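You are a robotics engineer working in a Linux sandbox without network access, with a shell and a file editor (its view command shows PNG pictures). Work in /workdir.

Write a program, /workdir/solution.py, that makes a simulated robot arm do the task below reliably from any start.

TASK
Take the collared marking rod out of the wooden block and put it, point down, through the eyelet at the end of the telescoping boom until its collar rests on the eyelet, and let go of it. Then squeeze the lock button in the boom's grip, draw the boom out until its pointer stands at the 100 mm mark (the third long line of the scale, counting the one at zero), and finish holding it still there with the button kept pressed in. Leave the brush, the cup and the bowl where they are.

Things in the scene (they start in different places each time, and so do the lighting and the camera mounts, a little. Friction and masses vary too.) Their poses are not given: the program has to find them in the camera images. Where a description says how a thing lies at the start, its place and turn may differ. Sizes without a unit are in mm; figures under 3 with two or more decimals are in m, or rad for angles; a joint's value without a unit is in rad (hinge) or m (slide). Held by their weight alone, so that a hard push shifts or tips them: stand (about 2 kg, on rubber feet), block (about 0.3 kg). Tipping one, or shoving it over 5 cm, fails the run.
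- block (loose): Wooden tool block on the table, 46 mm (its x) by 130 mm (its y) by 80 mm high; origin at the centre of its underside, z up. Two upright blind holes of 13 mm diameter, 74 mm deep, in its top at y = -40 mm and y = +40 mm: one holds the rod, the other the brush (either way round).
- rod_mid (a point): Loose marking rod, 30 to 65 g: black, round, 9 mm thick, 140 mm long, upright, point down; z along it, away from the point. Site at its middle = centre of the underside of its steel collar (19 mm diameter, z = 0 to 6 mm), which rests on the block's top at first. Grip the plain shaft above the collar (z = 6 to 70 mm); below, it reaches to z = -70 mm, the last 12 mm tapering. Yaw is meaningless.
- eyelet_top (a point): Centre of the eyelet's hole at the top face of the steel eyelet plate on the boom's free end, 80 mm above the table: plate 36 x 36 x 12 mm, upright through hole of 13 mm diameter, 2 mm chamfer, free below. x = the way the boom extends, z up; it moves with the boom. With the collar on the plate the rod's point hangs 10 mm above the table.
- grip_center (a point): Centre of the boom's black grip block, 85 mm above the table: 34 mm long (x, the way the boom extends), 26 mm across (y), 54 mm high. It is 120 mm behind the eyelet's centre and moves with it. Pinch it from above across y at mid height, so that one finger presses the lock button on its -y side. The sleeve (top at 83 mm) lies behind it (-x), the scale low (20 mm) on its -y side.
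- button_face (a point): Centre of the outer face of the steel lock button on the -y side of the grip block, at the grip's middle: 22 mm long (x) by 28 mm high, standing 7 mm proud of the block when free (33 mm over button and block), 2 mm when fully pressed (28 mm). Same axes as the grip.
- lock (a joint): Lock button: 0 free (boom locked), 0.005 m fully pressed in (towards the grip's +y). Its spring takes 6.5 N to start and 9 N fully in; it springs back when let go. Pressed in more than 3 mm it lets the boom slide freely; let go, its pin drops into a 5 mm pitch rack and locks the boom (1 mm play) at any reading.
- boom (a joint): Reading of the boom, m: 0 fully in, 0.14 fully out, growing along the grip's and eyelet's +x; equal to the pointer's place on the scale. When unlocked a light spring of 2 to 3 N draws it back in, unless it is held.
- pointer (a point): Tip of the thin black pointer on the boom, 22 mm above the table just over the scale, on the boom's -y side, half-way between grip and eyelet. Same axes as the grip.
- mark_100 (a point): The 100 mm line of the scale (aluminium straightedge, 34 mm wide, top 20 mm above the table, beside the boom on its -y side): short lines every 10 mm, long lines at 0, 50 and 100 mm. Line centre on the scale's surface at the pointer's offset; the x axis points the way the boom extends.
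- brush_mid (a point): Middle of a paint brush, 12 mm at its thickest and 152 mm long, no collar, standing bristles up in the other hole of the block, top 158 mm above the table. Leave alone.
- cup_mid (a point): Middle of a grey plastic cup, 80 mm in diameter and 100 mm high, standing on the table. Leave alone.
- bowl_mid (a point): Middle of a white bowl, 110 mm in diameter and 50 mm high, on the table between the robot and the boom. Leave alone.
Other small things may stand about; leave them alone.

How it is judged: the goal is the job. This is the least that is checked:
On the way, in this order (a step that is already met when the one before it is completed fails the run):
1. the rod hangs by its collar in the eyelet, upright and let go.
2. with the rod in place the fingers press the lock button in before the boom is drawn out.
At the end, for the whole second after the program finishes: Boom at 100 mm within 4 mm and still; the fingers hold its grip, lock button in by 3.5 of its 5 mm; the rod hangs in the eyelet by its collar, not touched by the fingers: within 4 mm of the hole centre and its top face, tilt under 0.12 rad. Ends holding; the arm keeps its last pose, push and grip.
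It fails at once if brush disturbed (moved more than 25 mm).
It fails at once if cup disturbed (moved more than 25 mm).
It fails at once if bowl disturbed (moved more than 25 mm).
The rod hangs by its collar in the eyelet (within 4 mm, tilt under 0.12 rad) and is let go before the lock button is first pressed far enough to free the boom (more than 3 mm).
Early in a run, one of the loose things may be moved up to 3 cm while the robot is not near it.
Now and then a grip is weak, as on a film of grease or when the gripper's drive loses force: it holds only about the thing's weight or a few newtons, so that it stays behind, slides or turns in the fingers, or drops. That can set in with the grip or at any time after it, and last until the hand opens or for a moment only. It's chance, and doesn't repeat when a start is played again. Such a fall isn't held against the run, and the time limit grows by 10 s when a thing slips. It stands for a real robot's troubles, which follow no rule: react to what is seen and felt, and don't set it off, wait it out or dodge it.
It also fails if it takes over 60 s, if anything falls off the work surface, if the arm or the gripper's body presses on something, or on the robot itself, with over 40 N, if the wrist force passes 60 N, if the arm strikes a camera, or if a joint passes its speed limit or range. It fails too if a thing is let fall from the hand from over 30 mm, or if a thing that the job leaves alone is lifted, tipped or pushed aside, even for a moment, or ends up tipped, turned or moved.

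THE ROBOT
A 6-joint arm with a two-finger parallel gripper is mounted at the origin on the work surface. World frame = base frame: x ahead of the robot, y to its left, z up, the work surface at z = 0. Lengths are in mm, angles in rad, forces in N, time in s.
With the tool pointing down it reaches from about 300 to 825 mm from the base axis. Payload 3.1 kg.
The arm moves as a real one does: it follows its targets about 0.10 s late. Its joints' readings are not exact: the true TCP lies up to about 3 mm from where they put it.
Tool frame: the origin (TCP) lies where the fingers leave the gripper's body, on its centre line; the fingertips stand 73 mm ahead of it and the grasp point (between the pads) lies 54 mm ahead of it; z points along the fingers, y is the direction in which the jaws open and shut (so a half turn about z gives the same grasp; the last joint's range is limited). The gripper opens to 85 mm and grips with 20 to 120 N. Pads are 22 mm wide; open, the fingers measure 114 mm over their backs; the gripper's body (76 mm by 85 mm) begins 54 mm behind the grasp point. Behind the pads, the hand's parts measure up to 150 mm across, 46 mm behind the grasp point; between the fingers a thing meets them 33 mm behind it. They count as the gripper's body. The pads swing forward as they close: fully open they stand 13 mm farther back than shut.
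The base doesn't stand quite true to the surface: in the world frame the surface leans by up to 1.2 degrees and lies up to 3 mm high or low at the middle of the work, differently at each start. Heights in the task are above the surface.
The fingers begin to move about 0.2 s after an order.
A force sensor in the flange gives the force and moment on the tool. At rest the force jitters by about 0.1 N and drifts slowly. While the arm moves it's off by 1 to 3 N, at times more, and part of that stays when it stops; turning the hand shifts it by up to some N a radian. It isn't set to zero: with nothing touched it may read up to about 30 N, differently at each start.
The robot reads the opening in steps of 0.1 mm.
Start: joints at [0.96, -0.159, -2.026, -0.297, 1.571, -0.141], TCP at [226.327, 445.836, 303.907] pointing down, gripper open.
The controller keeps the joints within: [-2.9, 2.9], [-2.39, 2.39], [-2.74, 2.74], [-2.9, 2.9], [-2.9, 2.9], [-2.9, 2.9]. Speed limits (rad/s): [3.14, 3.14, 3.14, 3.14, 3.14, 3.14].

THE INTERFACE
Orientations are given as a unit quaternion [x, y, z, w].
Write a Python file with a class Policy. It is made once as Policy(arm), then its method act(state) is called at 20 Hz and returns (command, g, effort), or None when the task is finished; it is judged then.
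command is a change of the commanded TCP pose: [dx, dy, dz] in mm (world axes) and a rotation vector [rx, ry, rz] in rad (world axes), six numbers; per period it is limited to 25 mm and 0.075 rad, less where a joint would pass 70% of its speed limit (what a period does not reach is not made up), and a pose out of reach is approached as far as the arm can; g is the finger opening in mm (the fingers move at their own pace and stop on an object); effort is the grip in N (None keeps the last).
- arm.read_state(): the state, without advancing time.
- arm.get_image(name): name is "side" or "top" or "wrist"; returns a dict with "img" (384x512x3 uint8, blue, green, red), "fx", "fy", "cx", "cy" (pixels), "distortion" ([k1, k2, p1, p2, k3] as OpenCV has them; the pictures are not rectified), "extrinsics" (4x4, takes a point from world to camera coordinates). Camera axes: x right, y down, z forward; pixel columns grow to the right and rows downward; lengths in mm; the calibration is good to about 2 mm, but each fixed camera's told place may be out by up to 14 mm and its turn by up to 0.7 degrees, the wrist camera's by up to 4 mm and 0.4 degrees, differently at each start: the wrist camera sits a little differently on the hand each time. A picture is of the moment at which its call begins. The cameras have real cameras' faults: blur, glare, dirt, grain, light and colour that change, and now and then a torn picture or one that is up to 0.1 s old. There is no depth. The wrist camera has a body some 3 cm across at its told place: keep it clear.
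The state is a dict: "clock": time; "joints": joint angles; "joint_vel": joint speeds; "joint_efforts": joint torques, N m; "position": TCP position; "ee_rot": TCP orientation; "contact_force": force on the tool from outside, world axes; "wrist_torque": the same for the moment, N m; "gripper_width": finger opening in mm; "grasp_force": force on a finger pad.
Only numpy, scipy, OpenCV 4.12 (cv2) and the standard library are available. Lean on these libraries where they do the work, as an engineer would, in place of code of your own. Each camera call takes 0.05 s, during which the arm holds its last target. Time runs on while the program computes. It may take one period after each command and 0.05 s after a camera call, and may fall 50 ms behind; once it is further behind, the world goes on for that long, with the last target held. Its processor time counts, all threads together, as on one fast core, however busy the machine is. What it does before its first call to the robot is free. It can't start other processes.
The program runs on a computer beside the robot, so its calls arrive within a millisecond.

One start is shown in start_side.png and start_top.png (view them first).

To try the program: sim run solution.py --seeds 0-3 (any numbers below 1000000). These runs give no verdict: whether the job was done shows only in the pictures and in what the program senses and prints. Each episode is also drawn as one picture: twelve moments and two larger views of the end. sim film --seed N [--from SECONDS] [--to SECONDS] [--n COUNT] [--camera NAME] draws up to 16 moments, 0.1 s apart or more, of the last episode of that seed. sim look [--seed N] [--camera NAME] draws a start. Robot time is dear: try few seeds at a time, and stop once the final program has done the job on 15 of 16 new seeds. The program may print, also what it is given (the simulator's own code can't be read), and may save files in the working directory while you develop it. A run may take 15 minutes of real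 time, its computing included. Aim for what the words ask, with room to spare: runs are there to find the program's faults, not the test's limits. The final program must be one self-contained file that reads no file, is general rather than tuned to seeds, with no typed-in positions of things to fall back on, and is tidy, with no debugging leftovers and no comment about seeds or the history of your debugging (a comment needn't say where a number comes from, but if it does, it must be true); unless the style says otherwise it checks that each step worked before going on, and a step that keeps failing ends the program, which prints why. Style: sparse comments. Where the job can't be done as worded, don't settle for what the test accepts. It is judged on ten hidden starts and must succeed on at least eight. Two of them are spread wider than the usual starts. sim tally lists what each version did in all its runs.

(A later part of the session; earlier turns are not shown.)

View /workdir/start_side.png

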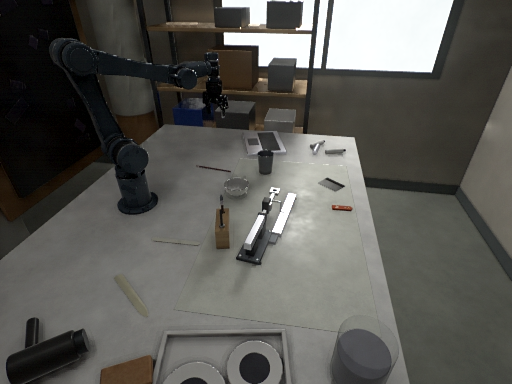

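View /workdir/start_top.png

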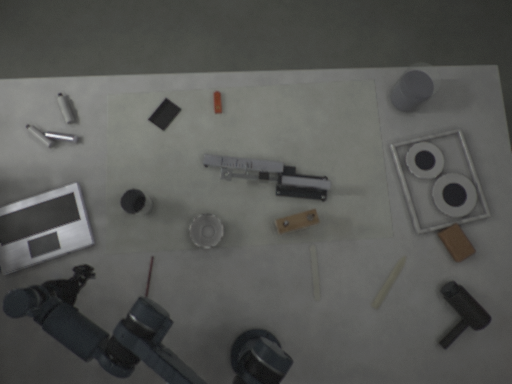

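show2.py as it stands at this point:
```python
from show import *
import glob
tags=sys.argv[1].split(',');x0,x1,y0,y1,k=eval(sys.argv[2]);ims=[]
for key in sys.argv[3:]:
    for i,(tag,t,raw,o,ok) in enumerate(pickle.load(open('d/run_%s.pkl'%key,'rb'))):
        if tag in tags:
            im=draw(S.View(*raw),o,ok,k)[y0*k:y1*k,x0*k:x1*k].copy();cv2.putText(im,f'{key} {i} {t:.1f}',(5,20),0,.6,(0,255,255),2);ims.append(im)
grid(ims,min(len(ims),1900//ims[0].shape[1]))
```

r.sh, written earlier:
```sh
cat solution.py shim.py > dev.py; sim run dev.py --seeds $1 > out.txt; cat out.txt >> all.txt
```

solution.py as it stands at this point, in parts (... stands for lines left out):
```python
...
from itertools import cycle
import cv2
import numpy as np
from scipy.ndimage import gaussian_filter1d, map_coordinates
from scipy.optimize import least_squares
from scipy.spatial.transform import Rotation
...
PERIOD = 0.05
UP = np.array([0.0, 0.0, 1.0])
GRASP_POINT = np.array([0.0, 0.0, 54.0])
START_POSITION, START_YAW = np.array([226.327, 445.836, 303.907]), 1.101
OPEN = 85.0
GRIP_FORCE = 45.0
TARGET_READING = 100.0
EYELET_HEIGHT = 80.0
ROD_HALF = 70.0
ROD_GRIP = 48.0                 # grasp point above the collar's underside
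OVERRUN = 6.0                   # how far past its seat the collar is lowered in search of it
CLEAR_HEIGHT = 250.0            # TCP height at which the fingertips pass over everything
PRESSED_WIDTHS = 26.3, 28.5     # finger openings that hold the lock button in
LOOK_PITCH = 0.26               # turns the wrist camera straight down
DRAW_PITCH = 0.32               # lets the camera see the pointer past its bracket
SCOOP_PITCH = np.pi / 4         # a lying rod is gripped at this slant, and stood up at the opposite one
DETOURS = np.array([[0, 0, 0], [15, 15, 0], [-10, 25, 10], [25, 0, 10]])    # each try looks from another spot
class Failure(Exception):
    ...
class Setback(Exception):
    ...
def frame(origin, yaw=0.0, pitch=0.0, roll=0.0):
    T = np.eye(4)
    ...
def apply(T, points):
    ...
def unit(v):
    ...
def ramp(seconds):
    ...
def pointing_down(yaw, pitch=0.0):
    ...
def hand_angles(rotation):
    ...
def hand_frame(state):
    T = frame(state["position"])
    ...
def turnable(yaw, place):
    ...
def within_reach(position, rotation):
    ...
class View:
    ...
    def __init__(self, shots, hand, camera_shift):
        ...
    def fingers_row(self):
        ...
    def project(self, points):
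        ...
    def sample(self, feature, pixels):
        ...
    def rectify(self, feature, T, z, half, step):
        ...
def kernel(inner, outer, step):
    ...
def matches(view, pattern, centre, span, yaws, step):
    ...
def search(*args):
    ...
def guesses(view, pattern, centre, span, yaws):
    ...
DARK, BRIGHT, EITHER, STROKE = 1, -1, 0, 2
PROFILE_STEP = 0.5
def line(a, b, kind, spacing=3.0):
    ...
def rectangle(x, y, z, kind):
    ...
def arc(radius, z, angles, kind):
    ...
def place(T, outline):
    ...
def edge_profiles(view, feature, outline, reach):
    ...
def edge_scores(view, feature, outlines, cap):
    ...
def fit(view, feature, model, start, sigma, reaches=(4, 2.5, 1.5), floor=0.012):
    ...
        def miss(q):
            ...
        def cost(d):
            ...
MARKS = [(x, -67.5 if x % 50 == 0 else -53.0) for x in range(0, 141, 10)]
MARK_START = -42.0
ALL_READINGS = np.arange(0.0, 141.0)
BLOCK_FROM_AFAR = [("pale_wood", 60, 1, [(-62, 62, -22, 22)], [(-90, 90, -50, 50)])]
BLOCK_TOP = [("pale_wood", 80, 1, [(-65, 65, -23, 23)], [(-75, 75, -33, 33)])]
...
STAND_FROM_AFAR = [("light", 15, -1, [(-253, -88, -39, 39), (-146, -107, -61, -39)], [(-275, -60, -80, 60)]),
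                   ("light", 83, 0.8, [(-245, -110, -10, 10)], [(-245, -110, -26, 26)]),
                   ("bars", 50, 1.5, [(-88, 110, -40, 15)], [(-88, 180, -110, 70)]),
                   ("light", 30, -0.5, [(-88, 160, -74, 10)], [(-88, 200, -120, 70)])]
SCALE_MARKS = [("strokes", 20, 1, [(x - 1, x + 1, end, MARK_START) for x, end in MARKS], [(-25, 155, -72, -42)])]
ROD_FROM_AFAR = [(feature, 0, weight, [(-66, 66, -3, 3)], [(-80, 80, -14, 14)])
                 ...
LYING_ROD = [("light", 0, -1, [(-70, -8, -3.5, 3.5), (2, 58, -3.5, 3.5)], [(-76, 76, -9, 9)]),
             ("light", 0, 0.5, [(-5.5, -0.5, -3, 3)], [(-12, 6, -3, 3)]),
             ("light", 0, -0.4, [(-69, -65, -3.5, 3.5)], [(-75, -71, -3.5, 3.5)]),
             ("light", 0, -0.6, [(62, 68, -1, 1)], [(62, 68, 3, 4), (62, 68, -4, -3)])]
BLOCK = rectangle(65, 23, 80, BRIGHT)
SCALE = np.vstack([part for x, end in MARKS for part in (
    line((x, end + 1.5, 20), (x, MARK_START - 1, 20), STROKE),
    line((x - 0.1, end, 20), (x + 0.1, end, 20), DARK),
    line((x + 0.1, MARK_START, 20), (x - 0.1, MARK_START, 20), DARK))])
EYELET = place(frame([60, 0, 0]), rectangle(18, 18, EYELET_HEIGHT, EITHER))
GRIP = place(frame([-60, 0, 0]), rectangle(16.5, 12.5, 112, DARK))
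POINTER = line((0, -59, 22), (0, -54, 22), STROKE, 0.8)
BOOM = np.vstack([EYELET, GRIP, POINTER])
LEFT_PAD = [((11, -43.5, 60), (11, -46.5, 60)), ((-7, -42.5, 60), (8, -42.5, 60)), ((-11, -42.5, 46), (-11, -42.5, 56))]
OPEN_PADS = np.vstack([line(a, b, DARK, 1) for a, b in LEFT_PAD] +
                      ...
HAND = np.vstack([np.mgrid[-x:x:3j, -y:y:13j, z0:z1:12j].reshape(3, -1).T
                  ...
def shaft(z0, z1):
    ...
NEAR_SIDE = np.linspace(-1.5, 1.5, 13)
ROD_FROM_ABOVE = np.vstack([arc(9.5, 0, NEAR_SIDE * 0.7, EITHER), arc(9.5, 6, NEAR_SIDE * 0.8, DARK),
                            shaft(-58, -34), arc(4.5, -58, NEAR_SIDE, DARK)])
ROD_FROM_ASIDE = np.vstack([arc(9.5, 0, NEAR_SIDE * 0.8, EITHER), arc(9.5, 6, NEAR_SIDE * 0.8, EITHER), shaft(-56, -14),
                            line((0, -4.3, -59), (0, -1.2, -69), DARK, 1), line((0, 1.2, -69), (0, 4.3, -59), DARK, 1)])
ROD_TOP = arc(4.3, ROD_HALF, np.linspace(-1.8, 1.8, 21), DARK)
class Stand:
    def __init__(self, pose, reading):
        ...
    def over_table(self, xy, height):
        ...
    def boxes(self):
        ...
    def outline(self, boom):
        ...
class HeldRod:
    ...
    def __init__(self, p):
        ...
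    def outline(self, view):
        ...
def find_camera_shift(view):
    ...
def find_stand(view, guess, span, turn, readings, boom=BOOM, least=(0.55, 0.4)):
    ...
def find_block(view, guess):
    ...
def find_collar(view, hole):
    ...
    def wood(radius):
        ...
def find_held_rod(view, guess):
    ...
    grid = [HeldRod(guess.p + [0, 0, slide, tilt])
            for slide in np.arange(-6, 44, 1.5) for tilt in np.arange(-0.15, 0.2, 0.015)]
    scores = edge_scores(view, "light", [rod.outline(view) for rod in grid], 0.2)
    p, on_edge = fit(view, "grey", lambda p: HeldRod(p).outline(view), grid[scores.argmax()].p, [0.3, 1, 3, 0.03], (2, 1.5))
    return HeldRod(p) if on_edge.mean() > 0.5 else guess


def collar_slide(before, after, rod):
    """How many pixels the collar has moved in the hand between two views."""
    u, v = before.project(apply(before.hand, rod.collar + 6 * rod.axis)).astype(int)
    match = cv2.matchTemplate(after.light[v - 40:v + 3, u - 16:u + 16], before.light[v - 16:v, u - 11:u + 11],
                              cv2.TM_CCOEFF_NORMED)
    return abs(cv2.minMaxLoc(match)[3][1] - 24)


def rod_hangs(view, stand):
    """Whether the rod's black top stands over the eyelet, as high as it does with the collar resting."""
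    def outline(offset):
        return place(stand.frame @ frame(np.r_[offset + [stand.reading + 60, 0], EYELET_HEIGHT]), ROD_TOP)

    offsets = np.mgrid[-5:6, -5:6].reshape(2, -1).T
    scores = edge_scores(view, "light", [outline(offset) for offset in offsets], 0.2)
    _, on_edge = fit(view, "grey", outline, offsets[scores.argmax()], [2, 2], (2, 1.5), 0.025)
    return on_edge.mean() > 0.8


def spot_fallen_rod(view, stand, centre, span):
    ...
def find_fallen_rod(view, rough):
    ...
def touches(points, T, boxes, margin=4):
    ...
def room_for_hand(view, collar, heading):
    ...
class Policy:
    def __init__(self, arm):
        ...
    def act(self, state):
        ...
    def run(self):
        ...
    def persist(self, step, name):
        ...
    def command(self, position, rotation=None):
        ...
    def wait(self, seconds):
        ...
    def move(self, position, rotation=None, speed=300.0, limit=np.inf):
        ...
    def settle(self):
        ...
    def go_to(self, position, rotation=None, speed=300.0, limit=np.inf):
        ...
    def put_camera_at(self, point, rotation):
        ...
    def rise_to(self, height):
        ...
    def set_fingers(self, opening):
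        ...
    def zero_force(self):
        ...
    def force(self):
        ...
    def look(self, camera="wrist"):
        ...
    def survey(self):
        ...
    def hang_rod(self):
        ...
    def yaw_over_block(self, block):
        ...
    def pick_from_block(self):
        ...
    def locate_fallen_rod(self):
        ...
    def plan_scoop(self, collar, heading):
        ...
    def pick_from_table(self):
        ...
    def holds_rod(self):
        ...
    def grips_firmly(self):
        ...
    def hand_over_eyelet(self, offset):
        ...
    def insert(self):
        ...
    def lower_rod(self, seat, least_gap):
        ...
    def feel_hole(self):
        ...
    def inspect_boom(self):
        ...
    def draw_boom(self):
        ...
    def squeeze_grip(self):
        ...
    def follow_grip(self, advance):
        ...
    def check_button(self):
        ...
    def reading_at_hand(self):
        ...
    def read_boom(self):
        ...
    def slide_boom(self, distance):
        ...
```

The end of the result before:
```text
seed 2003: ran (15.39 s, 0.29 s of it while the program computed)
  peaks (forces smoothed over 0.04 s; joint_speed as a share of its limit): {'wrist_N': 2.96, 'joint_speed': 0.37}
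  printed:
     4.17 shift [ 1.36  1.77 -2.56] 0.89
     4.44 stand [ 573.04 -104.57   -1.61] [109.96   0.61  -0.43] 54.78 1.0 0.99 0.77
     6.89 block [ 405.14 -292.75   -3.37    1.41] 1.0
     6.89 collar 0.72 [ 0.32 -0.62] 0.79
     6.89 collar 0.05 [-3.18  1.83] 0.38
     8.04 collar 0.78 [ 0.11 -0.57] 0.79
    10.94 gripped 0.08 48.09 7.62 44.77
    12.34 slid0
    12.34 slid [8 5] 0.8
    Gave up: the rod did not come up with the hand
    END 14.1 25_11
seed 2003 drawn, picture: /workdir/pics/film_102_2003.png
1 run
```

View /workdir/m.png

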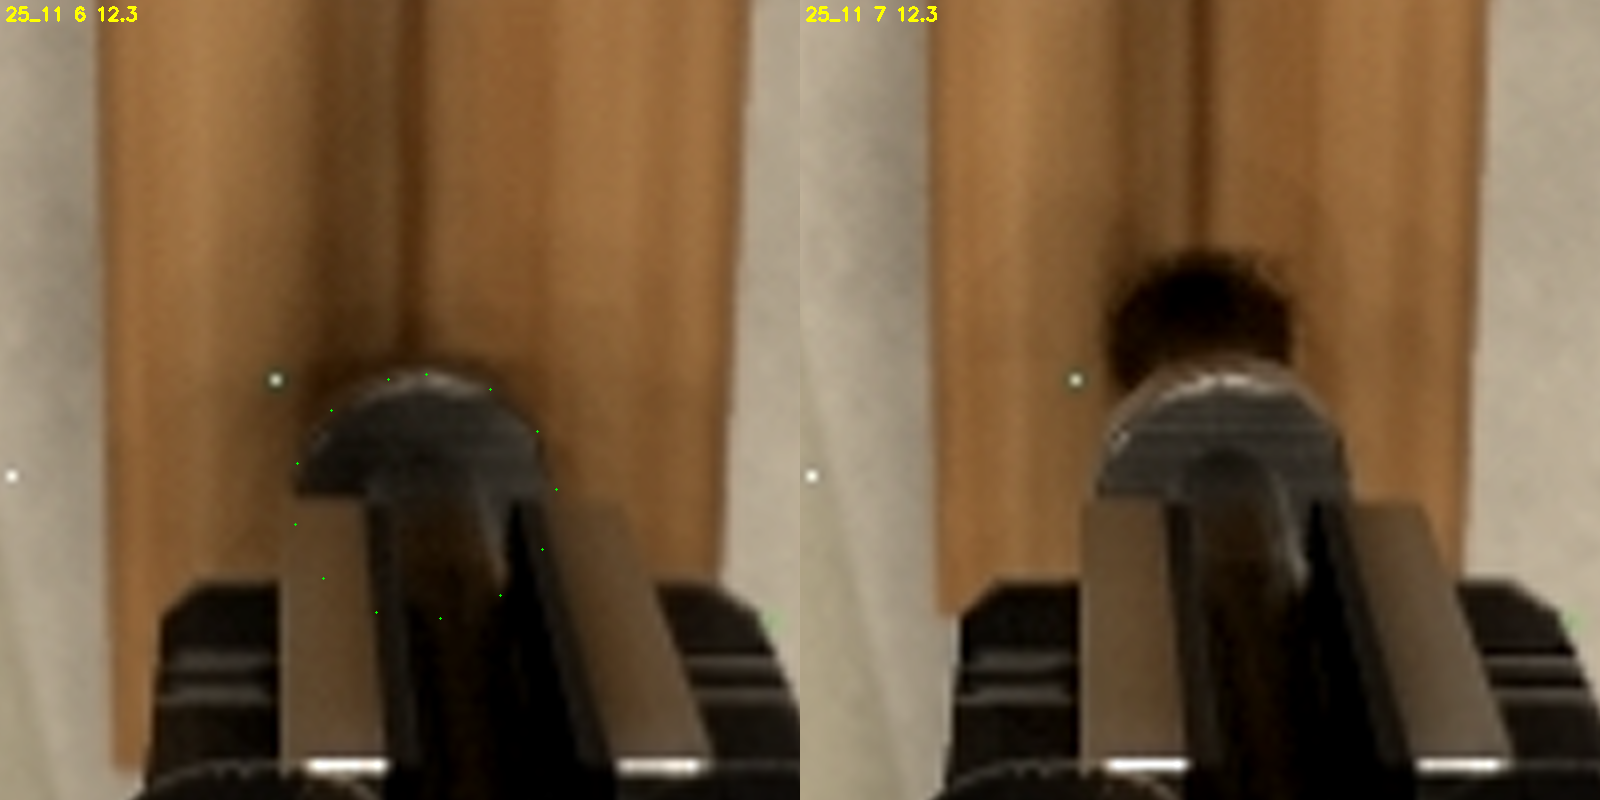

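```bash
cd /workdir && cat > exp.py <<'E'

_mv = Policy.move
def mv(self, position, rotation=None, speed=300.0, limit=np.inf):
    if speed == 45:
        g = self.position
        LOG('p_before', self.look(), self.rod.p, None)
        yield from _mv(self, position, speed=45); yield from self.wait(.15)
        LOG('p_up', self.look(), None, None)
        yield from _mv(self, g + UP, speed=45); yield from self.wait(.2)
        yield from self.set_fingers(11.0)
        for h in (10, 28):
            yield from _mv(self, g + h * UP, speed=45); yield from self.wait(.2)
            LOG('p_stay%d' % h, self.look(), None, None)
        raise Failure('stop')
    yield from _mv(self, position, rotation, speed, limit)
Policy.move = mv
E
cat work.py exp.py shim.py > dev2.py; sim run dev2.py --seeds 2003,104,106,346,203 | grep END
```

```text
    END 15.8 25_11
    END 16.5 10_40
    END 16.1 5_9
    END 15.0 101_53
    END 15.0 27_65
```

```bash
cd /workdir && python3 show2.py p_before,p_up,p_stay10,p_stay28 225,320,170,260,5 25_11 10_40 5_9 101_53 27_65; cat > t.py <<'E'
import pickle,numpy as np,cv2,work as S
def hp(v,s): return v.light-cv2.GaussianBlur(v.light,(0,0),s)
def mag(v):
    g=cv2.GaussianBlur(v.light,(0,0),.7);return np.sqrt(np.hypot(*np.gradient(g)))
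for name,f in (('light',lambda v:v.light),('hp1.5',lambda v:hp(v,1.5)),('warmth',lambda v:v.warmth),('mag',mag)):
  for rows in ((16,0),(13,0),(11,-3)):
    print(name,rows)
    for k in '25_11 10_40 5_9 101_53 27_65'.split():
        L={t:(S.View(*r),o) for t,_,r,o,_ in pickle.load(open(f'd/run_{k}.pkl','rb')) if t[:2]=='p_'}
        b,p=L['p_before'];rod=S.HeldRod(p)
        u,v=b.project(S.apply(b.hand,rod.collar+6*rod.axis)).astype(int);out=[]
        for t in ('p_up','p_stay10','p_stay28'):
            m=cv2.matchTemplate(f(L[t][0])[v-40:v+3-rows[1],u-13:u+13],f(b)[v-rows[0]:v-rows[1],u-11:u+11],cv2.TM_CCOEFF_NORMED).max(1)
            z=40-rows[0];out.append('%3d %.2f z%.2f'%(z-m.argmax(),m.max(),m[z-1:z+2].max()))
        print('   ',k.ljust(7),' | '.join(out))
E
python3 t.py
```

View /workdir/m.png

```text
light (16, 0)
    25_11    19 0.81 z0.71 |   4 0.93 z0.48 |  14 0.77 z0.35
    10_40     0 0.95 z0.95 |   5 0.95 z0.61 |  16 0.85 z0.14
    5_9       0 0.89 z0.89 |   5 0.96 z0.53 |  14 0.69 z0.30
    101_53    0 0.88 z0.88 |   5 0.95 z0.55 |  15 0.86 z0.26
    27_65     0 0.90 z0.90 |   5 0.88 z0.09 |  15 0.43 z0.06
light (13, 0)
    25_11    19 0.86 z0.64 |   4 0.93 z0.55 |  15 0.77 z0.41
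    10_40     0 0.98 z0.98 |   6 0.97 z0.68 |  16 0.90 z0.23
    5_9       0 0.97 z0.97 |   5 0.96 z0.60 |  15 0.76 z0.39
    101_53    0 0.94 z0.94 |   5 0.94 z0.58 |  15 0.90 z0.40
    27_65     0 0.87 z0.87 |   5 0.82 z0.15 |  27 0.52 z0.02
light (11, -3)
    25_11    19 0.75 z0.41 |   4 0.79 z0.65 |  14 0.65 z0.55
    10_40     0 0.99 z0.99 |   6 0.98 z0.74 |  17 0.92 z0.49
    5_9       0 0.98 z0.98 |   6 0.95 z0.60 |  16 0.79 z0.53
    101_53    0 0.95 z0.95 |   5 0.87 z0.46 |  15 0.82 z0.51
    27_65     0 0.92 z0.92 |  18 0.40 z0.27 |  27 0.42 z0.14
hp1.5 (16, 0)
    25_11     0 0.71 z0.71 |   4 0.80 z0.23 |  15 0.53 z0.05
    10_40     0 0.77 z0.77 |   5 0.86 z0.29 |  16 0.46 z0.01
    5_9       0 0.67 z0.67 |   5 0.87 z0.20 |  14 0.40 z0.11
    101_53    0 0.73 z0.73 |   5 0.91 z0.33 |  15 0.73 z0.11
    27_65     0 0.86 z0.86 |   5 0.80 z0.19 |  14 0.23 z0.08
hp1.5 (13, 0)
    25_11     0 0.77 z0.77 |   4 0.72 z0.12 |  15 0.48 z0.10
    10_40     0 0.93 z0.93 |   5 0.82 z0.27 |  16 0.56 z0.02
    5_9       0 0.85 z0.85 |   5 0.78 z0.18 |  27 0.19 z0.16
    101_53    0 0.88 z0.88 |   5 0.88 z0.24 |  15 0.74 z0.15
    27_65     0 0.89 z0.89 |   5 0.74 z0.31 |  27 0.30 z0.05
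hp1.5 (11, -3)
    25_11     0 0.72 z0.72 |   4 0.40 z0.32 |   9 0.25 z0.11
    10_40     0 0.93 z0.93 |   6 0.79 z0.21 |  17 0.54 z0.18
    5_9       0 0.91 z0.91 |   6 0.69 z0.06 |  16 0.30 z0.14
    101_53    0 0.92 z0.92 |   5 0.71 z0.17 |  15 0.45 z0.09
    27_65     0 0.93 z0.93 |  18 0.39 z0.17 |  27 0.38 z0.05
warmth (16, 0)
    25_11     0 0.96 z0.96 |   4 0.98 z0.65 |  15 0.94 z-0.60
    10_40     0 0.96 z0.96 |   5 0.98 z0.56 |  15 0.94 z-0.11
    5_9       0 0.95 z0.95 |   5 0.98 z0.19 |  15 0.82 z-0.32
    101_53    0 0.97 z0.97 |   5 0.98 z0.49 |  15 0.96 z-0.50
    27_65     0 0.97 z0.97 |   5 0.96 z0.43 |  15 0.88 z-0.52
warmth (13, 0)
    25_11     1 0.91 z0.91 |   4 0.96 z0.66 |  15 0.87 z-0.44
    10_40     0 0.96 z0.96 |   5 0.94 z0.53 |  16 0.80 z-0.06
    5_9       0 0.91 z0.91 |   5 0.95 z0.19 |  16 0.64 z-0.18
    101_53    0 0.92 z0.92 |   5 0.92 z0.49 |  15 0.91 z-0.21
    27_65     0 0.95 z0.95 |   5 0.89 z0.43 |  15 0.67 z-0.17
warmth (11, -3)
    25_11     0 0.88 z0.88 |   4 0.70 z0.53 |  15 0.61 z-0.13
    10_40     0 0.87 z0.87 |   5 0.73 z0.34 |  16 0.53 z-0.06
    5_9       0 0.88 z0.88 |   5 0.82 z0.70 |  14 0.67 z-0.07
    101_53    0 0.94 z0.94 |   1 0.70 z0.70 |   7 0.65 z0.20
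    27_65     0 0.98 z0.98 |   0 0.75 z0.75 |   4 0.53 z0.33
mag (16, 0)
    25_11     0 0.60 z0.60 |   4 0.80 z0.38 |  14 0.57 z0.10
    10_40     0 0.88 z0.88 |   5 0.89 z-0.02 |  16 0.64 z-0.07
    5_9       0 0.84 z0.84 |   5 0.89 z-0.04 |  16 0.47 z0.15
    101_53    0 0.75 z0.75 |   5 0.85 z0.18 |  15 0.68 z0.03
    27_65     0 0.79 z0.79 |   5 0.66 z0.24 |  16 0.45 z0.19
mag (13, 0)
    25_11     0 0.70 z0.70 |   4 0.80 z0.11 |  15 0.57 z0.15
    10_40     0 0.95 z0.95 |   5 0.88 z0.09 |  16 0.71 z-0.08
    5_9       0 0.91 z0.91 |   5 0.86 z0.07 |  16 0.44 z0.15
    101_53    0 0.83 z0.83 |   5 0.83 z0.22 |  15 0.68 z0.02
    27_65     0 0.84 z0.84 |   5 0.62 z0.28 |  16 0.43 z0.26
mag (11, -3)
    25_11     0 0.59 z0.59 |   4 0.47 z0.34 |  -1 0.45 z0.45
    10_40     0 0.96 z0.96 |   5 0.88 z0.17 |  16 0.72 z0.04
    5_9       0 0.94 z0.94 |   5 0.79 z0.16 |  16 0.39 z0.28
    101_53    0 0.89 z0.89 |   5 0.67 z0.27 |  16 0.48 z0.22
    27_65     0 0.90 z0.90 |   5 0.56 z0.53 |  -2 0.50 z0.47
Traceback (most recent call last):
  File "/workdir/show2.py", line 7, in <module>
    im=draw(S.View(*raw),o,ok,k)[y0*k:y1*k,x0*k:x1*k].copy();cv2.putText(im,f'{key} {i} {t:.1f}',(5,20),0,.6,(0,255,255),2);ims.append(im)
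       ~~~~^^^^^^^^^^^^^^^^^^^^^
  File "/workdir/show.py", line 6, in draw
    for i,u in enumerate(v.project(o[:,:3])):
                                   ~^^^^^^
IndexError: too many indices for array: array is 1-dimensional, but 2 were indexed
```

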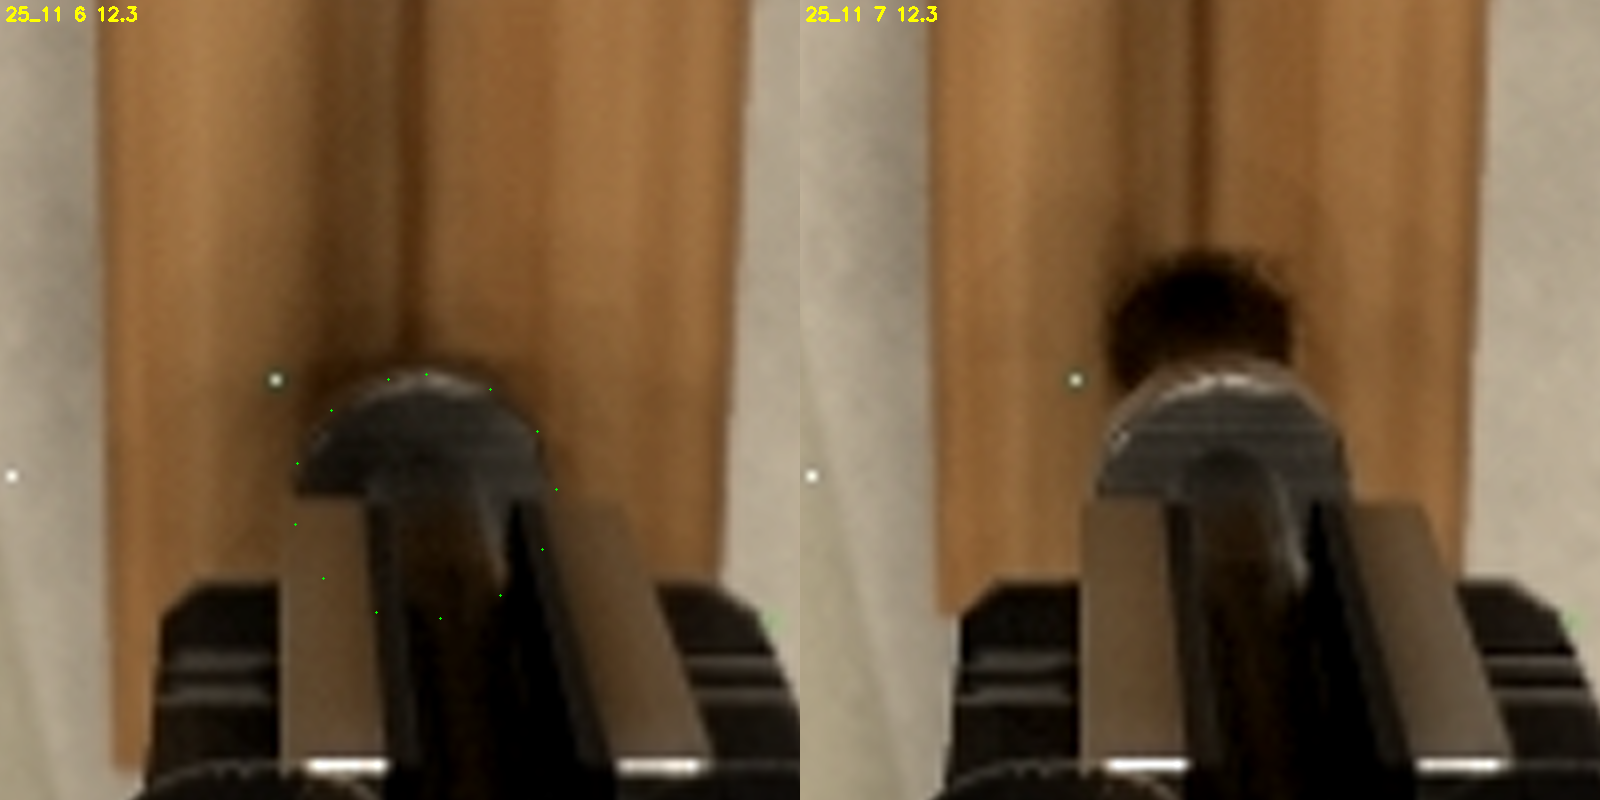

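```bash
cd /workdir && python3 - <<'E'
s=open('work.py').read()
a=s.index('def collar_slide');b=s.index('def rod_hangs')
s=s[:a]+'''def collar_slide(before, after, rod):
    """How many pixels the collar has moved in the hand between two views, by both colour and brightness."""
    u, v = before.project(apply(before.hand, rod.collar + 6 * rod.axis)).astype(int)
    slides = []
    for old, new in ((before.warmth, after.warmth), (before.light, after.light)):
        match = cv2.matchTemplate(new[v - 40:v + 3, u - 16:u + 16], old[v - 16:v, u - 11:u + 11], cv2.TM_CCOEFF_NORMED)
        slides.append(abs(cv2.minMaxLoc(match)[3][1] - 24))
    LOG("slid", after, None, None, slides)
    return min(slides)


'''+s[b:]
open('work.py','w').write(s)
import pickle,work as S
S.LOG=lambda *a:0
for k in '25_11 10_40 5_9 101_53 27_65'.split():
    L={t:(S.View(*r),o) for t,_,r,o,_ in pickle.load(open(f'd/run_{k}.pkl','rb')) if t[:2]=='p_'}
    print([S.collar_slide(L['p_before'][0],L[t][0],S.HeldRod(L['p_before'][1])) for t in ('p_up','p_stay10','p_stay28')])
E
grep -v 'LOG(' work.py > solution.py; sim run solution.py --seeds 2003,1010,3000-3007 | grep -v -e drawn -e printed; sim tally | tail -1
```

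```text
[0, 4, 14]
[0, 5, 15]
[0, 5, 15]
[0, 5, 15]
[0, 5, 14]
seed 2003: ran (51.39 s, 0.64 s of it while the program computed)
  peaks (forces smoothed over 0.04 s; joint_speed as a share of its limit): {'wrist_N': 23.86, 'joint_speed': 0.43}
    14.1 s, hanging the rod in the eyelet: the rod did not come up with the hand
    23.5 s, hanging the rod in the eyelet: the rod did not come up with the hand
    Done: the rod hangs in the eyelet and the boom is held at 99.8 mm.
seed 1010: ran (33.27 s, 0.92 s of it while the program computed)
  peaks (forces smoothed over 0.04 s; joint_speed as a share of its limit): {'wrist_N': 19.44, 'joint_speed': 0.39}
    3.6 s, finding the stand: the scale and the boom were not made out
    Done: the rod hangs in the eyelet and the boom is held at 99.9 mm.
seed 3000: ran (32.42 s, 0.77 s of it while the program computed)
  peaks (forces smoothed over 0.04 s; joint_speed as a share of its limit): {'wrist_N': 18.89, 'joint_speed': 0.32}
    Done: the rod hangs in the eyelet and the boom is held at 100.0 mm.
seed 3001: ran (33.39 s, 0.89 s of it while the program computed)
  peaks (forces smoothed over 0.04 s; joint_speed as a share of its limit): {'wrist_N': 27.18, 'joint_speed': 0.38}
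    Done: the rod hangs in the eyelet and the boom is held at 100.3 mm.
seed 3002: ran (31.77 s, 0.47 s of it while the program computed)
  peaks (forces smoothed over 0.04 s; joint_speed as a share of its limit): {'wrist_N': 24.34, 'joint_speed': 0.43}
    Done: the rod hangs in the eyelet and the boom is held at 100.2 mm.
seed 3003: ran (43.75 s, 0.55 s of it while the program computed)
  peaks (forces smoothed over 0.04 s; joint_speed as a share of its limit): {'wrist_N': 23.23, 'joint_speed': 0.31}
    14.0 s, hanging the rod in the eyelet: the rod did not come up with the hand
    Done: the rod hangs in the eyelet and the boom is held at 101.6 mm.
seed 3004: ran (32.45 s, 0.6 s of it while the program computed)
  peaks (forces smoothed over 0.04 s; joint_speed as a share of its limit): {'wrist_N': 27.22, 'joint_speed': 0.3}
    Done: the rod hangs in the eyelet and the boom is held at 100.0 mm.
seed 3005: ran (34.66 s, 0.81 s of it while the program computed)
  peaks (forces smoothed over 0.04 s; joint_speed as a share of its limit): {'wrist_N': 20.15, 'joint_speed': 0.29}
    15.5 s, hanging the rod in the eyelet: the scale and the boom were not made out
    Done: the rod hangs in the eyelet and the boom is held at 100.0 mm.
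seed 3006: ran (34.44 s, 0.59 s of it while the program computed)
  peaks (forces smoothed over 0.04 s; joint_speed as a share of its limit): {'wrist_N': 26.41, 'joint_speed': 0.26}
    Done: the rod hangs in the eyelet and the boom is held at 100.0 mm.
seed 3007: ran (32.95 s, 0.65 s of it while the program computed)
  peaks (forces smoothed over 0.04 s; joint_speed as a share of its limit): {'wrist_N': 23.4, 'joint_speed': 0.29}
    Done: the rod hangs in the eyelet and the boom is held at 100.1 mm.
10 run
version 39, solution.py as it stands: 10 runs, on seeds 1010,2003,3000-3007; peak wrist force 27 N, highest fall 0 mm, largest shift of a thing to be left alone 1 mm
```

```bash
cd /workdir && cat > exp.py <<'E'

_cs = collar_slide
def collar_slide(b, a, rod):
    LOG('slid0', b, place(b.hand @ frame(rod.collar + 6 * rod.axis), arc(9.5, 0, np.arange(0, 6.3, .5), 1)), None)
    _cs(b, a, rod)
    print(_P[0].state['grasp_force'])
    raise Failure('stop')
E
cat work.py exp.py shim.py > dev2.py; sim run dev2.py --seeds 2003,3003 | grep -v ' at ' | tee out.txt; python3 show2.py slid0,slid 225,315,170,260,5 $(awk '/END/{print $3}' out.txt)
```

View /workdir/m.png

```text
seed 2003: ran (13.53 s, 0.23 s of it while the program computed)
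  peaks (forces smoothed over 0.04 s; joint_speed as a share of its limit): {'wrist_N': 2.88, 'joint_speed': 0.37}
  printed:
     4.13 shift [ 1.36  1.77 -2.56] 0.89
     4.38 stand [ 573.02 -104.58   -1.56] [109.95   0.63  -0.43] 54.75 1.0 0.99 0.76
     6.83 block [ 405.14 -292.75   -3.3     1.41] 1.0
     6.83 collar 0.72 [ 0.27 -0.58] 0.79
     6.83 collar 0.05 [-3.05  2.15] 0.29
     7.98 collar 0.8 [-0.06 -0.6 ] 0.83
    10.83 gripped -0.0 48.12 7.62 44.64
    12.23 slid0
    12.23 slid [ 0 20]
    44.63433802127838
    Gave up: stop
    END 12.1 25_11
seed 3003: ran (13.59 s, 0.24 s of it while the program computed)
  peaks (forces smoothed over 0.04 s; joint_speed as a share of its limit): {'wrist_N': 2.28, 'joint_speed': 0.3}
  printed:
     4.28 shift [ 1.95 -0.07  0.84] 0.89
     4.54 stand [598.08 -78.14   1.47] [83.88  0.63  0.03] 50.16 0.98 1.0 0.67
     6.79 block [ 412.14 -243.67    1.71    1.49] 1.0
     6.79 collar 0.91 [-0.15 -0.2 ] 1.0
     6.79 collar 0.04 [-2.89  1.34] 0.58
     8.04 collar 0.92 [ 0.52 -0.67] 1.0
    10.89 gripped -0.11 48.0 7.62 44.69
    11.64  !! w 7.6->8.4 f 45->17 [ 409. -284.  199.]
    12.29 slid0
    12.29 slid [2 2]
    45.23468792438507
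    Gave up: stop
    END 12.1 18_7
seed 2003 drawn, picture: /workdir/pics/film_119_2003.png
seed 3003 drawn, picture: /workdir/pics/film_119_3003.png
2 run
```

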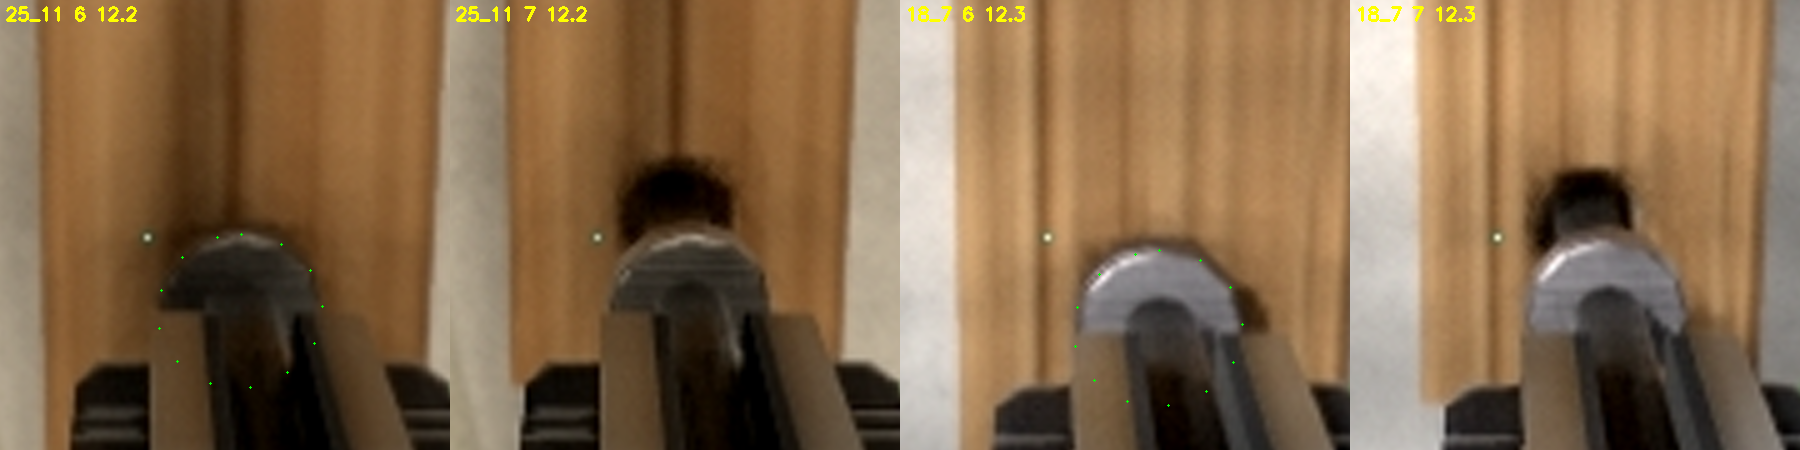

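```bash
cd /workdir && cat > t.py <<'E'
import pickle,numpy as np,cv2,work as S
def hp(v,s): return v.light-cv2.GaussianBlur(v.light,(0,0),s)
for name,f in (('light',lambda v:v.light),('hp1.5',lambda v:hp(v,1.5)),('warmth',lambda v:v.warmth)):
    print(name)
    for k in '25_11 18_7 10_40 5_9 101_53 27_65'.split():
        L={t:(S.View(*r),o) for t,_,r,o,_ in pickle.load(open(f'd/run_{k}.pkl','rb')) if t[:2] in('p_','sl')}
        if 'slid0' in L: b=L['slid0'][0];p=[0,0,48,0];A=[L['slid'][0]]
        else: b,p=L['p_before'];A=[L[t][0] for t in ('p_up','p_stay10','p_stay28')]
        rod=S.HeldRod(p);u,v=b.project(S.apply(b.hand,rod.collar+6*rod.axis)).astype(int);out=[]
        for a in A:
            m=cv2.matchTemplate(f(a)[v-40:v+3,u-16:u+16],f(b)[v-16:v,u-11:u+11],cv2.TM_CCOEFF_NORMED).max(1)
            out.append('%3d near %.2f far %.2f'%(24-m.argmax(),m[23:26].max(),m[:15].max()))
        print('   ',k.ljust(7),' | '.join(out))
E
python3 t.py
```

```text
light
    25_11    19 near 0.76 far 0.80
    18_7      2 near 0.82 far 0.65
    10_40     0 near 0.95 far 0.76 |   5 near 0.61 far 0.69 |  16 near 0.20 far 0.89
    5_9       0 near 0.89 far 0.74 |   5 near 0.53 far 0.66 |  15 near 0.30 far 0.86
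    101_53    0 near 0.88 far 0.65 |   5 near 0.56 far 0.61 |  15 near 0.36 far 0.86
    27_65     0 near 0.90 far 0.66 |   5 near 0.19 far 0.60 |  14 near 0.16 far 0.68
hp1.5
    25_11     0 near 0.69 far 0.29
    18_7      2 near 0.34 far 0.21
    10_40     0 near 0.77 far 0.16 |   5 near 0.29 far 0.23 |  15 near 0.06 far 0.60
    5_9       0 near 0.67 far 0.18 |   5 near 0.22 far 0.16 |  15 near 0.11 far 0.65
    101_53    0 near 0.73 far 0.24 |   5 near 0.33 far 0.25 |  15 near 0.13 far 0.73
    27_65     0 near 0.86 far 0.28 |   5 near 0.20 far 0.30 |  14 near 0.20 far 0.60
warmth
    25_11     0 near 0.94 far 0.48
    18_7      2 near 0.94 far 0.52
    10_40     0 near 0.96 far 0.42 |   5 near 0.61 far 0.61 |  15 near -0.06 far 0.98
    5_9       0 near 0.95 far 0.38 |   5 near 0.42 far 0.58 |  15 near -0.14 far 0.94
    101_53    0 near 0.97 far 0.51 |   5 near 0.51 far 0.62 |  15 near -0.29 far 0.96
    27_65     0 near 0.97 far 0.78 |   5 near 0.53 far 0.60 |  15 near -0.44 far 0.94
```

```bash
cd /workdir && bash r.sh 2003,3005; grep -v ' at ' out.txt
```

```bash
cd /workdir && sim run solution.py --seeds 3008-3015 | grep -v -e printed; sim tally | tail -3
```

```text
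seed 2003: ran (32.33 s, 0.58 s of it while the program computed)
  peaks (forces smoothed over 0.04 s; joint_speed as a share of its limit): {'wrist_N': 21.54, 'joint_speed': 0.37}
  printed:
     4.19 shift [ 1.36  1.77 -2.56] 0.89
     4.43 stand [ 573.05 -104.58   -1.63] [109.96   0.6   -0.44] 54.78 1.0 0.98 0.77
     6.88 block [ 405.14 -292.76   -3.29    1.41] 1.0
     6.88 collar 0.73 [ 0.33 -0.59] 0.79
     6.88 collar 0.05 [-3.    2.02] 0.33
     8.03 collar 0.79 [-0.09 -0.53] 0.83
    10.88 gripped 0.02 48.12 7.62 44.84
    12.28 slid [ 0 20]
    16.07 held [-0.04 -0.08 46.88] -0.28 0.19 0.93
    16.12 stand [ 573.33 -104.76   -0.97] [110.34   0.38  -0.81] 54.26 0.9 0.83 0.0
    21.32 lowered -1.82 [-2.34  1.73  6.81] 7.62 45.45
    24.52 stand [ 573.22 -104.6    -1.05] [110.01   0.65  -0.49] 54.74 0.94 0.85 0.83
    24.58 hangs [-0.69 -0.22] 0.2 1.0
    27.83 stand [ 573.79 -104.9    -0.47] [109.57   0.7   -0.77] 54.53 0.89 0.6 0.86
    27.83 slip -0.66 27.25 43.99 [-1.94  0.22  5.21]
    30.33 stand [ 573.52 -105.     -0.46] [109.6    0.73  -0.92] 100.02 0.69 0.59 0.82
    30.33 slip -0.67 27.25 44.4 [-2.64  0.14  9.17]
    30.98 stand [ 573.54 -104.99   -0.45] [109.6    0.74  -0.95] 100.01 0.69 0.6 0.81
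    30.98 slip -0.68 27.25 44.4 [-2.78  0.28  9.25]
    END 30.8 25_11
seed 3005: ran (33.25 s, 0.6 s of it while the program computed)
  peaks (forces smoothed over 0.04 s; joint_speed as a share of its limit): {'wrist_N': 21.13, 'joint_speed': 0.29}
  printed:
     4.59 shift [-0.01 -0.62  3.12] 0.89
     4.87 stand [628.05 -69.88   1.39] [98.86 -0.59  0.06] 19.45 0.94 1.0 0.8
     7.02 block [ 477.84 -206.98    0.23    1.28] 0.97
     7.02 collar 0.89 [ 0.83 -0.82] 0.83
     7.02 collar 0.14 [1.88 2.35] 0.42
     8.12 collar 0.88 [-0.38 -0.42] 0.83
    10.97 gripped 0.16 48.16 7.62 44.64
    12.37 slid [0 0]
    15.84 held [ 0.15 -0.22 46.76] 1.17 0.17 0.65
    15.91 stand [627.23 -69.71   1.83] [98.63 -0.65 -0.03] 19.76 0.86 0.42 0.0
    20.91 lowered 0.43 [-1.14 -0.72  6.07] 7.62 45.08
    24.50 stand [627.68 -69.69   0.93] [98.59 -0.71  0.09] 19.55 0.96 0.93 0.79
    24.50 hangs [ 0.02 -1.  ] 0.2 1.0
    27.80 stand [628.44 -69.79   0.53] [98.38 -1.16 -0.08] 15.38 0.69 0.59 0.85
    27.80 slip 0.13 27.25 44.66 [-1.79 -3.6   5.16]
    31.30 stand [628.25 -70.01  -0.32] [98.55 -1.27 -0.18] 100.46 0.6 0.55 0.72
    31.30 slip 0.16 27.25 45.94 [-3.32 -2.59  7.96]
    31.95 stand [628.35 -69.98  -0.59] [98.58 -1.38 -0.19] 100.61 0.6 0.51 0.74
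    31.95 slip 0.19 27.25 45.94 [-3.28 -2.37  7.84]
    END 31.8 26_58
seed 2003 drawn, picture: /workdir/pics/film_121_2003.png
seed 3005 drawn, picture: /workdir/pics/film_121_3005.png
2 run
```

```text
seed 3008: ran (36.87 s, 0.57 s of it while the program computed)
  peaks (forces smoothed over 0.04 s; joint_speed as a share of its limit): {'wrist_N': 22.08, 'joint_speed': 0.28}
    Done: the rod hangs in the eyelet and the boom is held at 100.1 mm.
seed 3009: ran (32.12 s, 0.62 s of it while the program computed)
  peaks (forces smoothed over 0.04 s; joint_speed as a share of its limit): {'wrist_N': 22.87, 'joint_speed': 0.35}
    Done: the rod hangs in the eyelet and the boom is held at 100.1 mm.
seed 3010: ran (33.95 s, 0.6 s of it while the program computed)
  peaks (forces smoothed over 0.04 s; joint_speed as a share of its limit): {'wrist_N': 22.54, 'joint_speed': 0.34}
    Done: the rod hangs in the eyelet and the boom is held at 99.9 mm.
seed 3011: ran (32.64 s, 0.64 s of it while the program computed)
  peaks (forces smoothed over 0.04 s; joint_speed as a share of its limit): {'wrist_N': 20.2, 'joint_speed': 0.28}
    Done: the rod hangs in the eyelet and the boom is held at 100.1 mm.
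seed 3012: ran (32.62 s, 0.62 s of it while the program computed)
  peaks (forces smoothed over 0.04 s; joint_speed as a share of its limit): {'wrist_N': 22.52, 'joint_speed': 0.25}
    Done: the rod hangs in the eyelet and the boom is held at 100.1 mm.
seed 3013: ran (32.76 s, 0.71 s of it while the program computed)
  peaks (forces smoothed over 0.04 s; joint_speed as a share of its limit): {'wrist_N': 20.22, 'joint_speed': 0.27}
    Done: the rod hangs in the eyelet and the boom is held at 100.0 mm.
seed 3014: ran (32.72 s, 0.72 s of it while the program computed)
  peaks (forces smoothed over 0.04 s; joint_speed as a share of its limit): {'wrist_N': 26.22, 'joint_speed': 0.29}
    Done: the rod hangs in the eyelet and the boom is held at 100.0 mm.
seed 3015: ran (32.86 s, 0.61 s of it while the program computed)
  peaks (forces smoothed over 0.04 s; joint_speed as a share of its limit): {'wrist_N': 17.47, 'joint_speed': 0.26}
    Done: the rod hangs in the eyelet and the boom is held at 100.0 mm.
seed 3008 drawn, picture: /workdir/pics/film_129_3008.png
seed 3009 drawn, picture: /workdir/pics/film_129_3009.png
seed 3010 drawn, picture: /workdir/pics/film_129_3010.png
seed 3011 drawn, picture: /workdir/pics/film_129_3011.png
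seed 3012 drawn, picture: /workdir/pics/film_129_3012.png
seed 3013 drawn, picture: /workdir/pics/film_129_3013.png
seed 3014 drawn, picture: /workdir/pics/film_129_3014.png
seed 3015 drawn, picture: /workdir/pics/film_129_3015.png
8 run
version 39, solution.py as it stands: 18 runs, on seeds 1010,2003,3000-3015; peak wrist force 27 N, highest fall 1 mm, largest shift of a thing to be left alone 1 mm
version 40, dev2.py: 2 runs, on seeds 2003,3003; peak wrist force 3 N, highest fall 0 mm, largest shift of a thing to be left alone 0 mm
version 41, dev.py: 2 runs, on seeds 2003,3005; peak wrist force 22 N, highest fall 0 mm, largest shift of a thing to be left alone 0 mm
```

```bash
cd /workdir && python3 - <<'E'
import cv2,glob,numpy as np,os
ims=[]
for s in range(3000,3016):
    fs=[f for f in sorted(glob.glob(f'pics/film_*_{s}.png'),key=os.path.getmtime) if not any(k in f for k in('_119_','_121_'))]
    im=cv2.imread(fs[-1])[675:1010,200:440];im=cv2.resize(im,None,fx=1.5,fy=1.5,interpolation=cv2.INTER_CUBIC);cv2.putText(im,str(s),(5,22),0,.7,(0,255,255),2);ims.append(im)
cv2.imwrite('m.png',np.vstack([np.hstack(ims[i:i+4]) for i in range(0,16,4)]))
E
grep -v 'LOG(' work.py | cmp - solution.py && echo same; grep -n -i -E 'LOG\(|seed|open\(|pickle|debug' solution.py; grep -n '#' solution.py; wc -l solution.py; awk 'length>125' solution.py
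```

View /workdir/m.png

```text
same
113:        self.light = np.log(self.grey)
25:ROD_GRIP = 48.0                 # grasp point above the collar's underside
26:OVERRUN = 6.0                   # how far past its seat the collar is lowered in search of it
27:CLEAR_HEIGHT = 250.0            # TCP height at which the fingertips pass over everything
28:PRESSED_WIDTHS = 26.3, 28.5     # finger openings that hold the lock button in
29:LOOK_PITCH = 0.26               # turns the wrist camera straight down
30:DRAW_PITCH = 0.32               # lets the camera see the pointer past its bracket
31:SCOOP_PITCH = np.pi / 4         # a lying rod is gripped at this slant, and stood up at the opposite one
32:DETOURS = np.array([[0, 0, 0], [15, 15, 0], [-10, 25, 10], [25, 0, 10]])    # each try looks from another spot
95:# ---------------------------------------------------------------- pictures
184:# An outline is an array of rows [point, tangent, kind] that runs anticlockwise as the camera sees it.
185:# The kind tells how its inside compares with its outside; a STROKE is a thin dark line.
259:# ---------------------------------------------------------------- the things
267:# Base plate, sleeve, boom and scale.
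275:# Shaft, collar, blunt end and taper, with x towards the point.
293:# Fingers, links, knuckles and body of the partly open hand: half sizes in x and y, and span in z.
462:# ---------------------------------------------------------------- the job
501:    # Motion
516:        # Blending the angles keeps the last joint from turning the way round that its range forbids.
562:    # Sensing
583:    # The rod
624:        # The hand swerves when its joints reverse, which would drag the block, so they reverse before the grip.
694:        # Backing out first frees a point that lies under the boom.
764:    # The boom
847 solution.py
```

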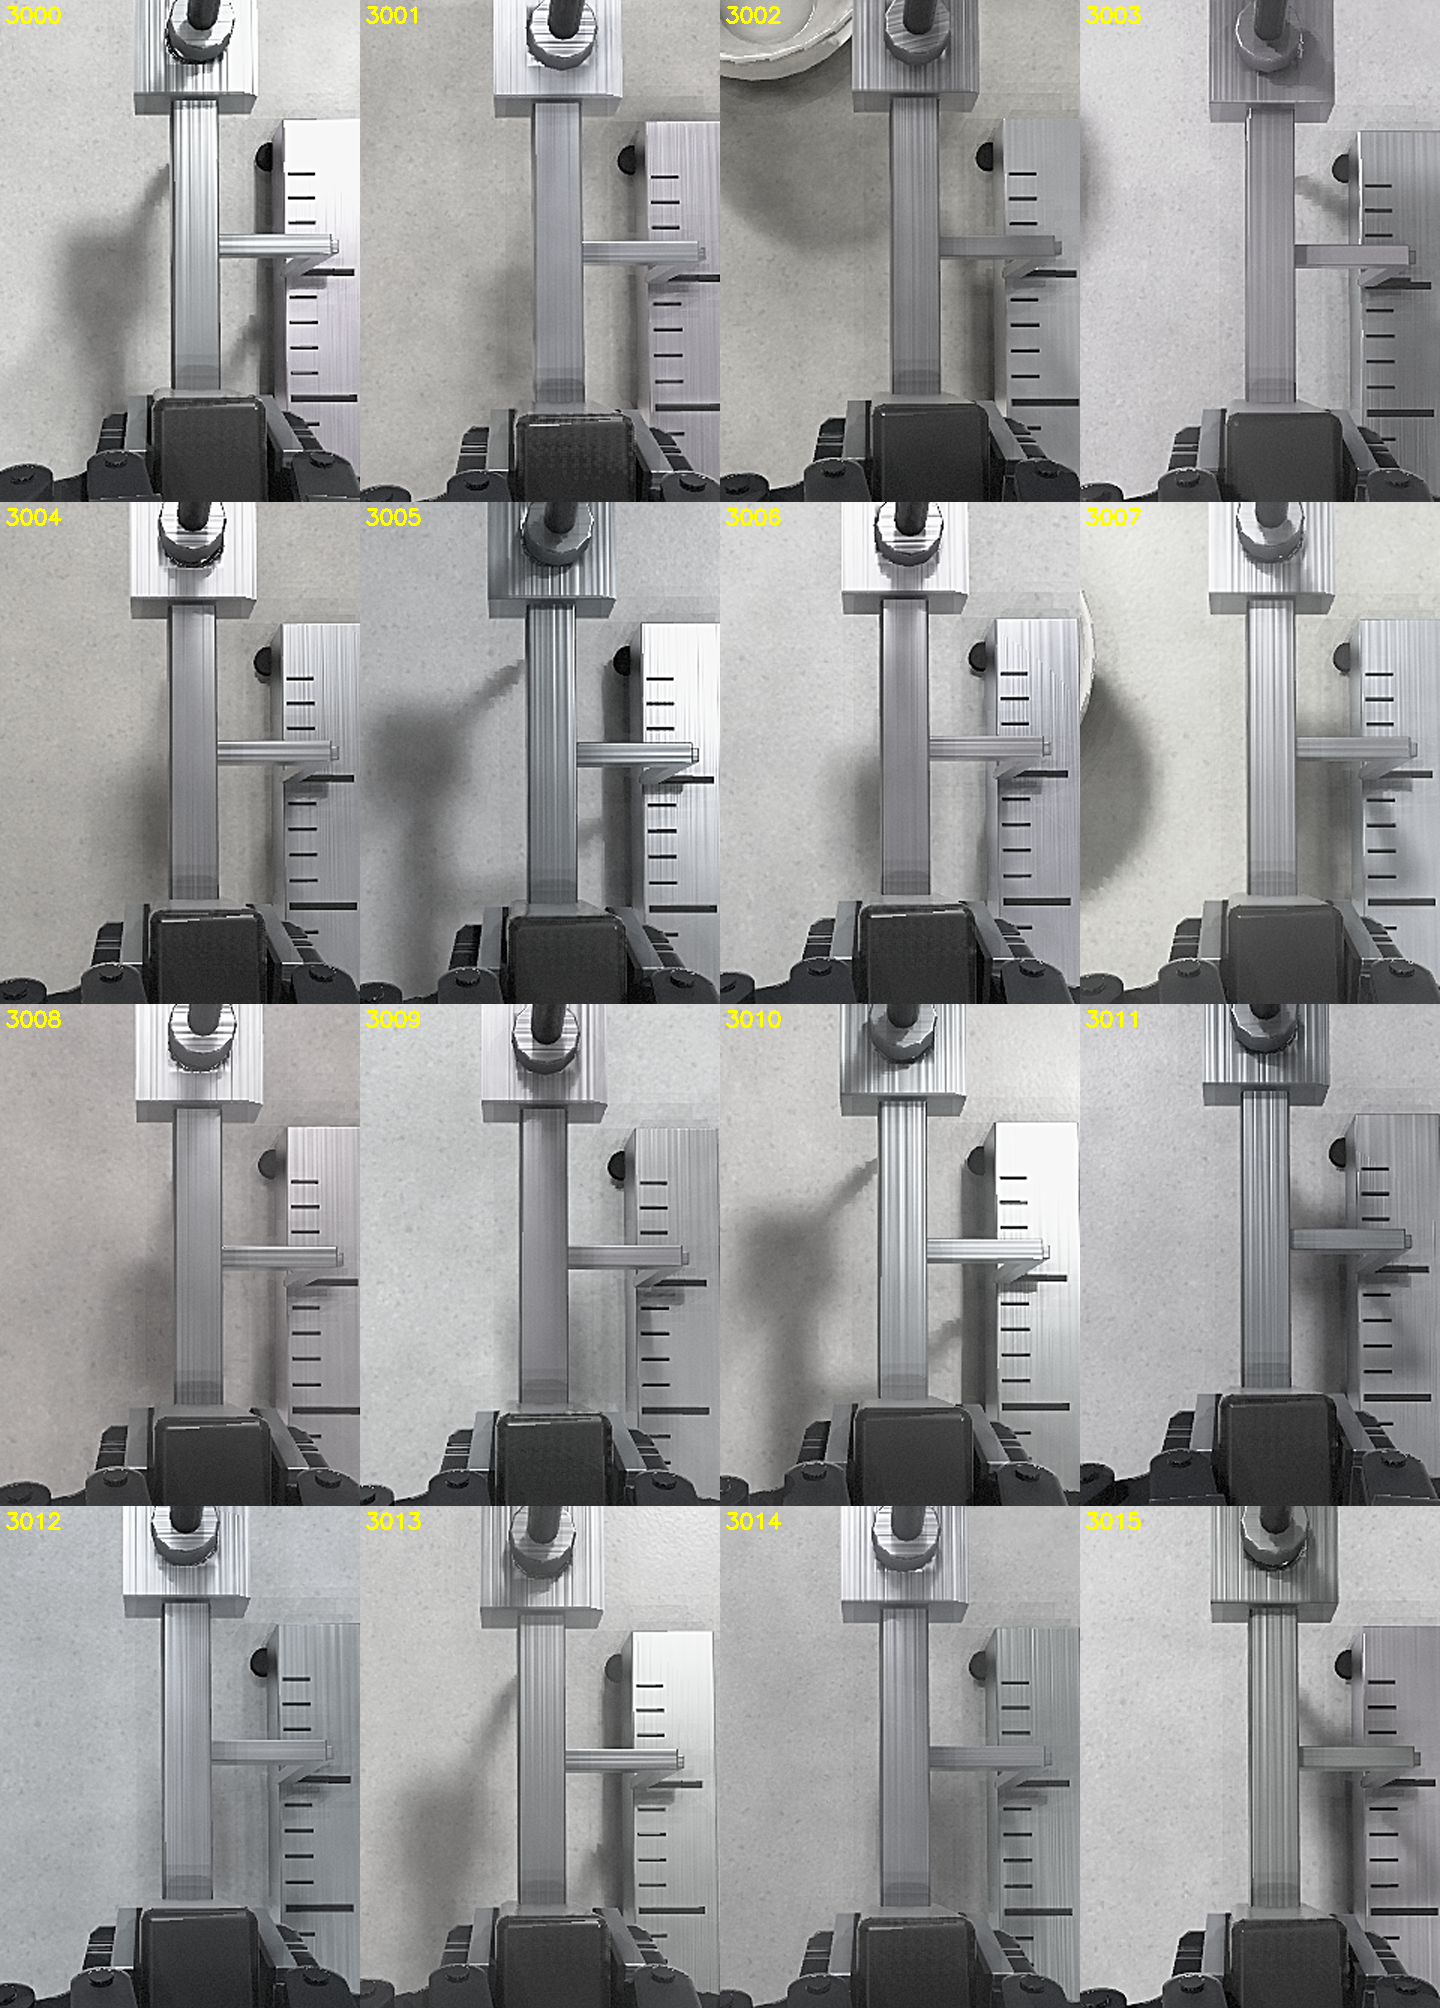

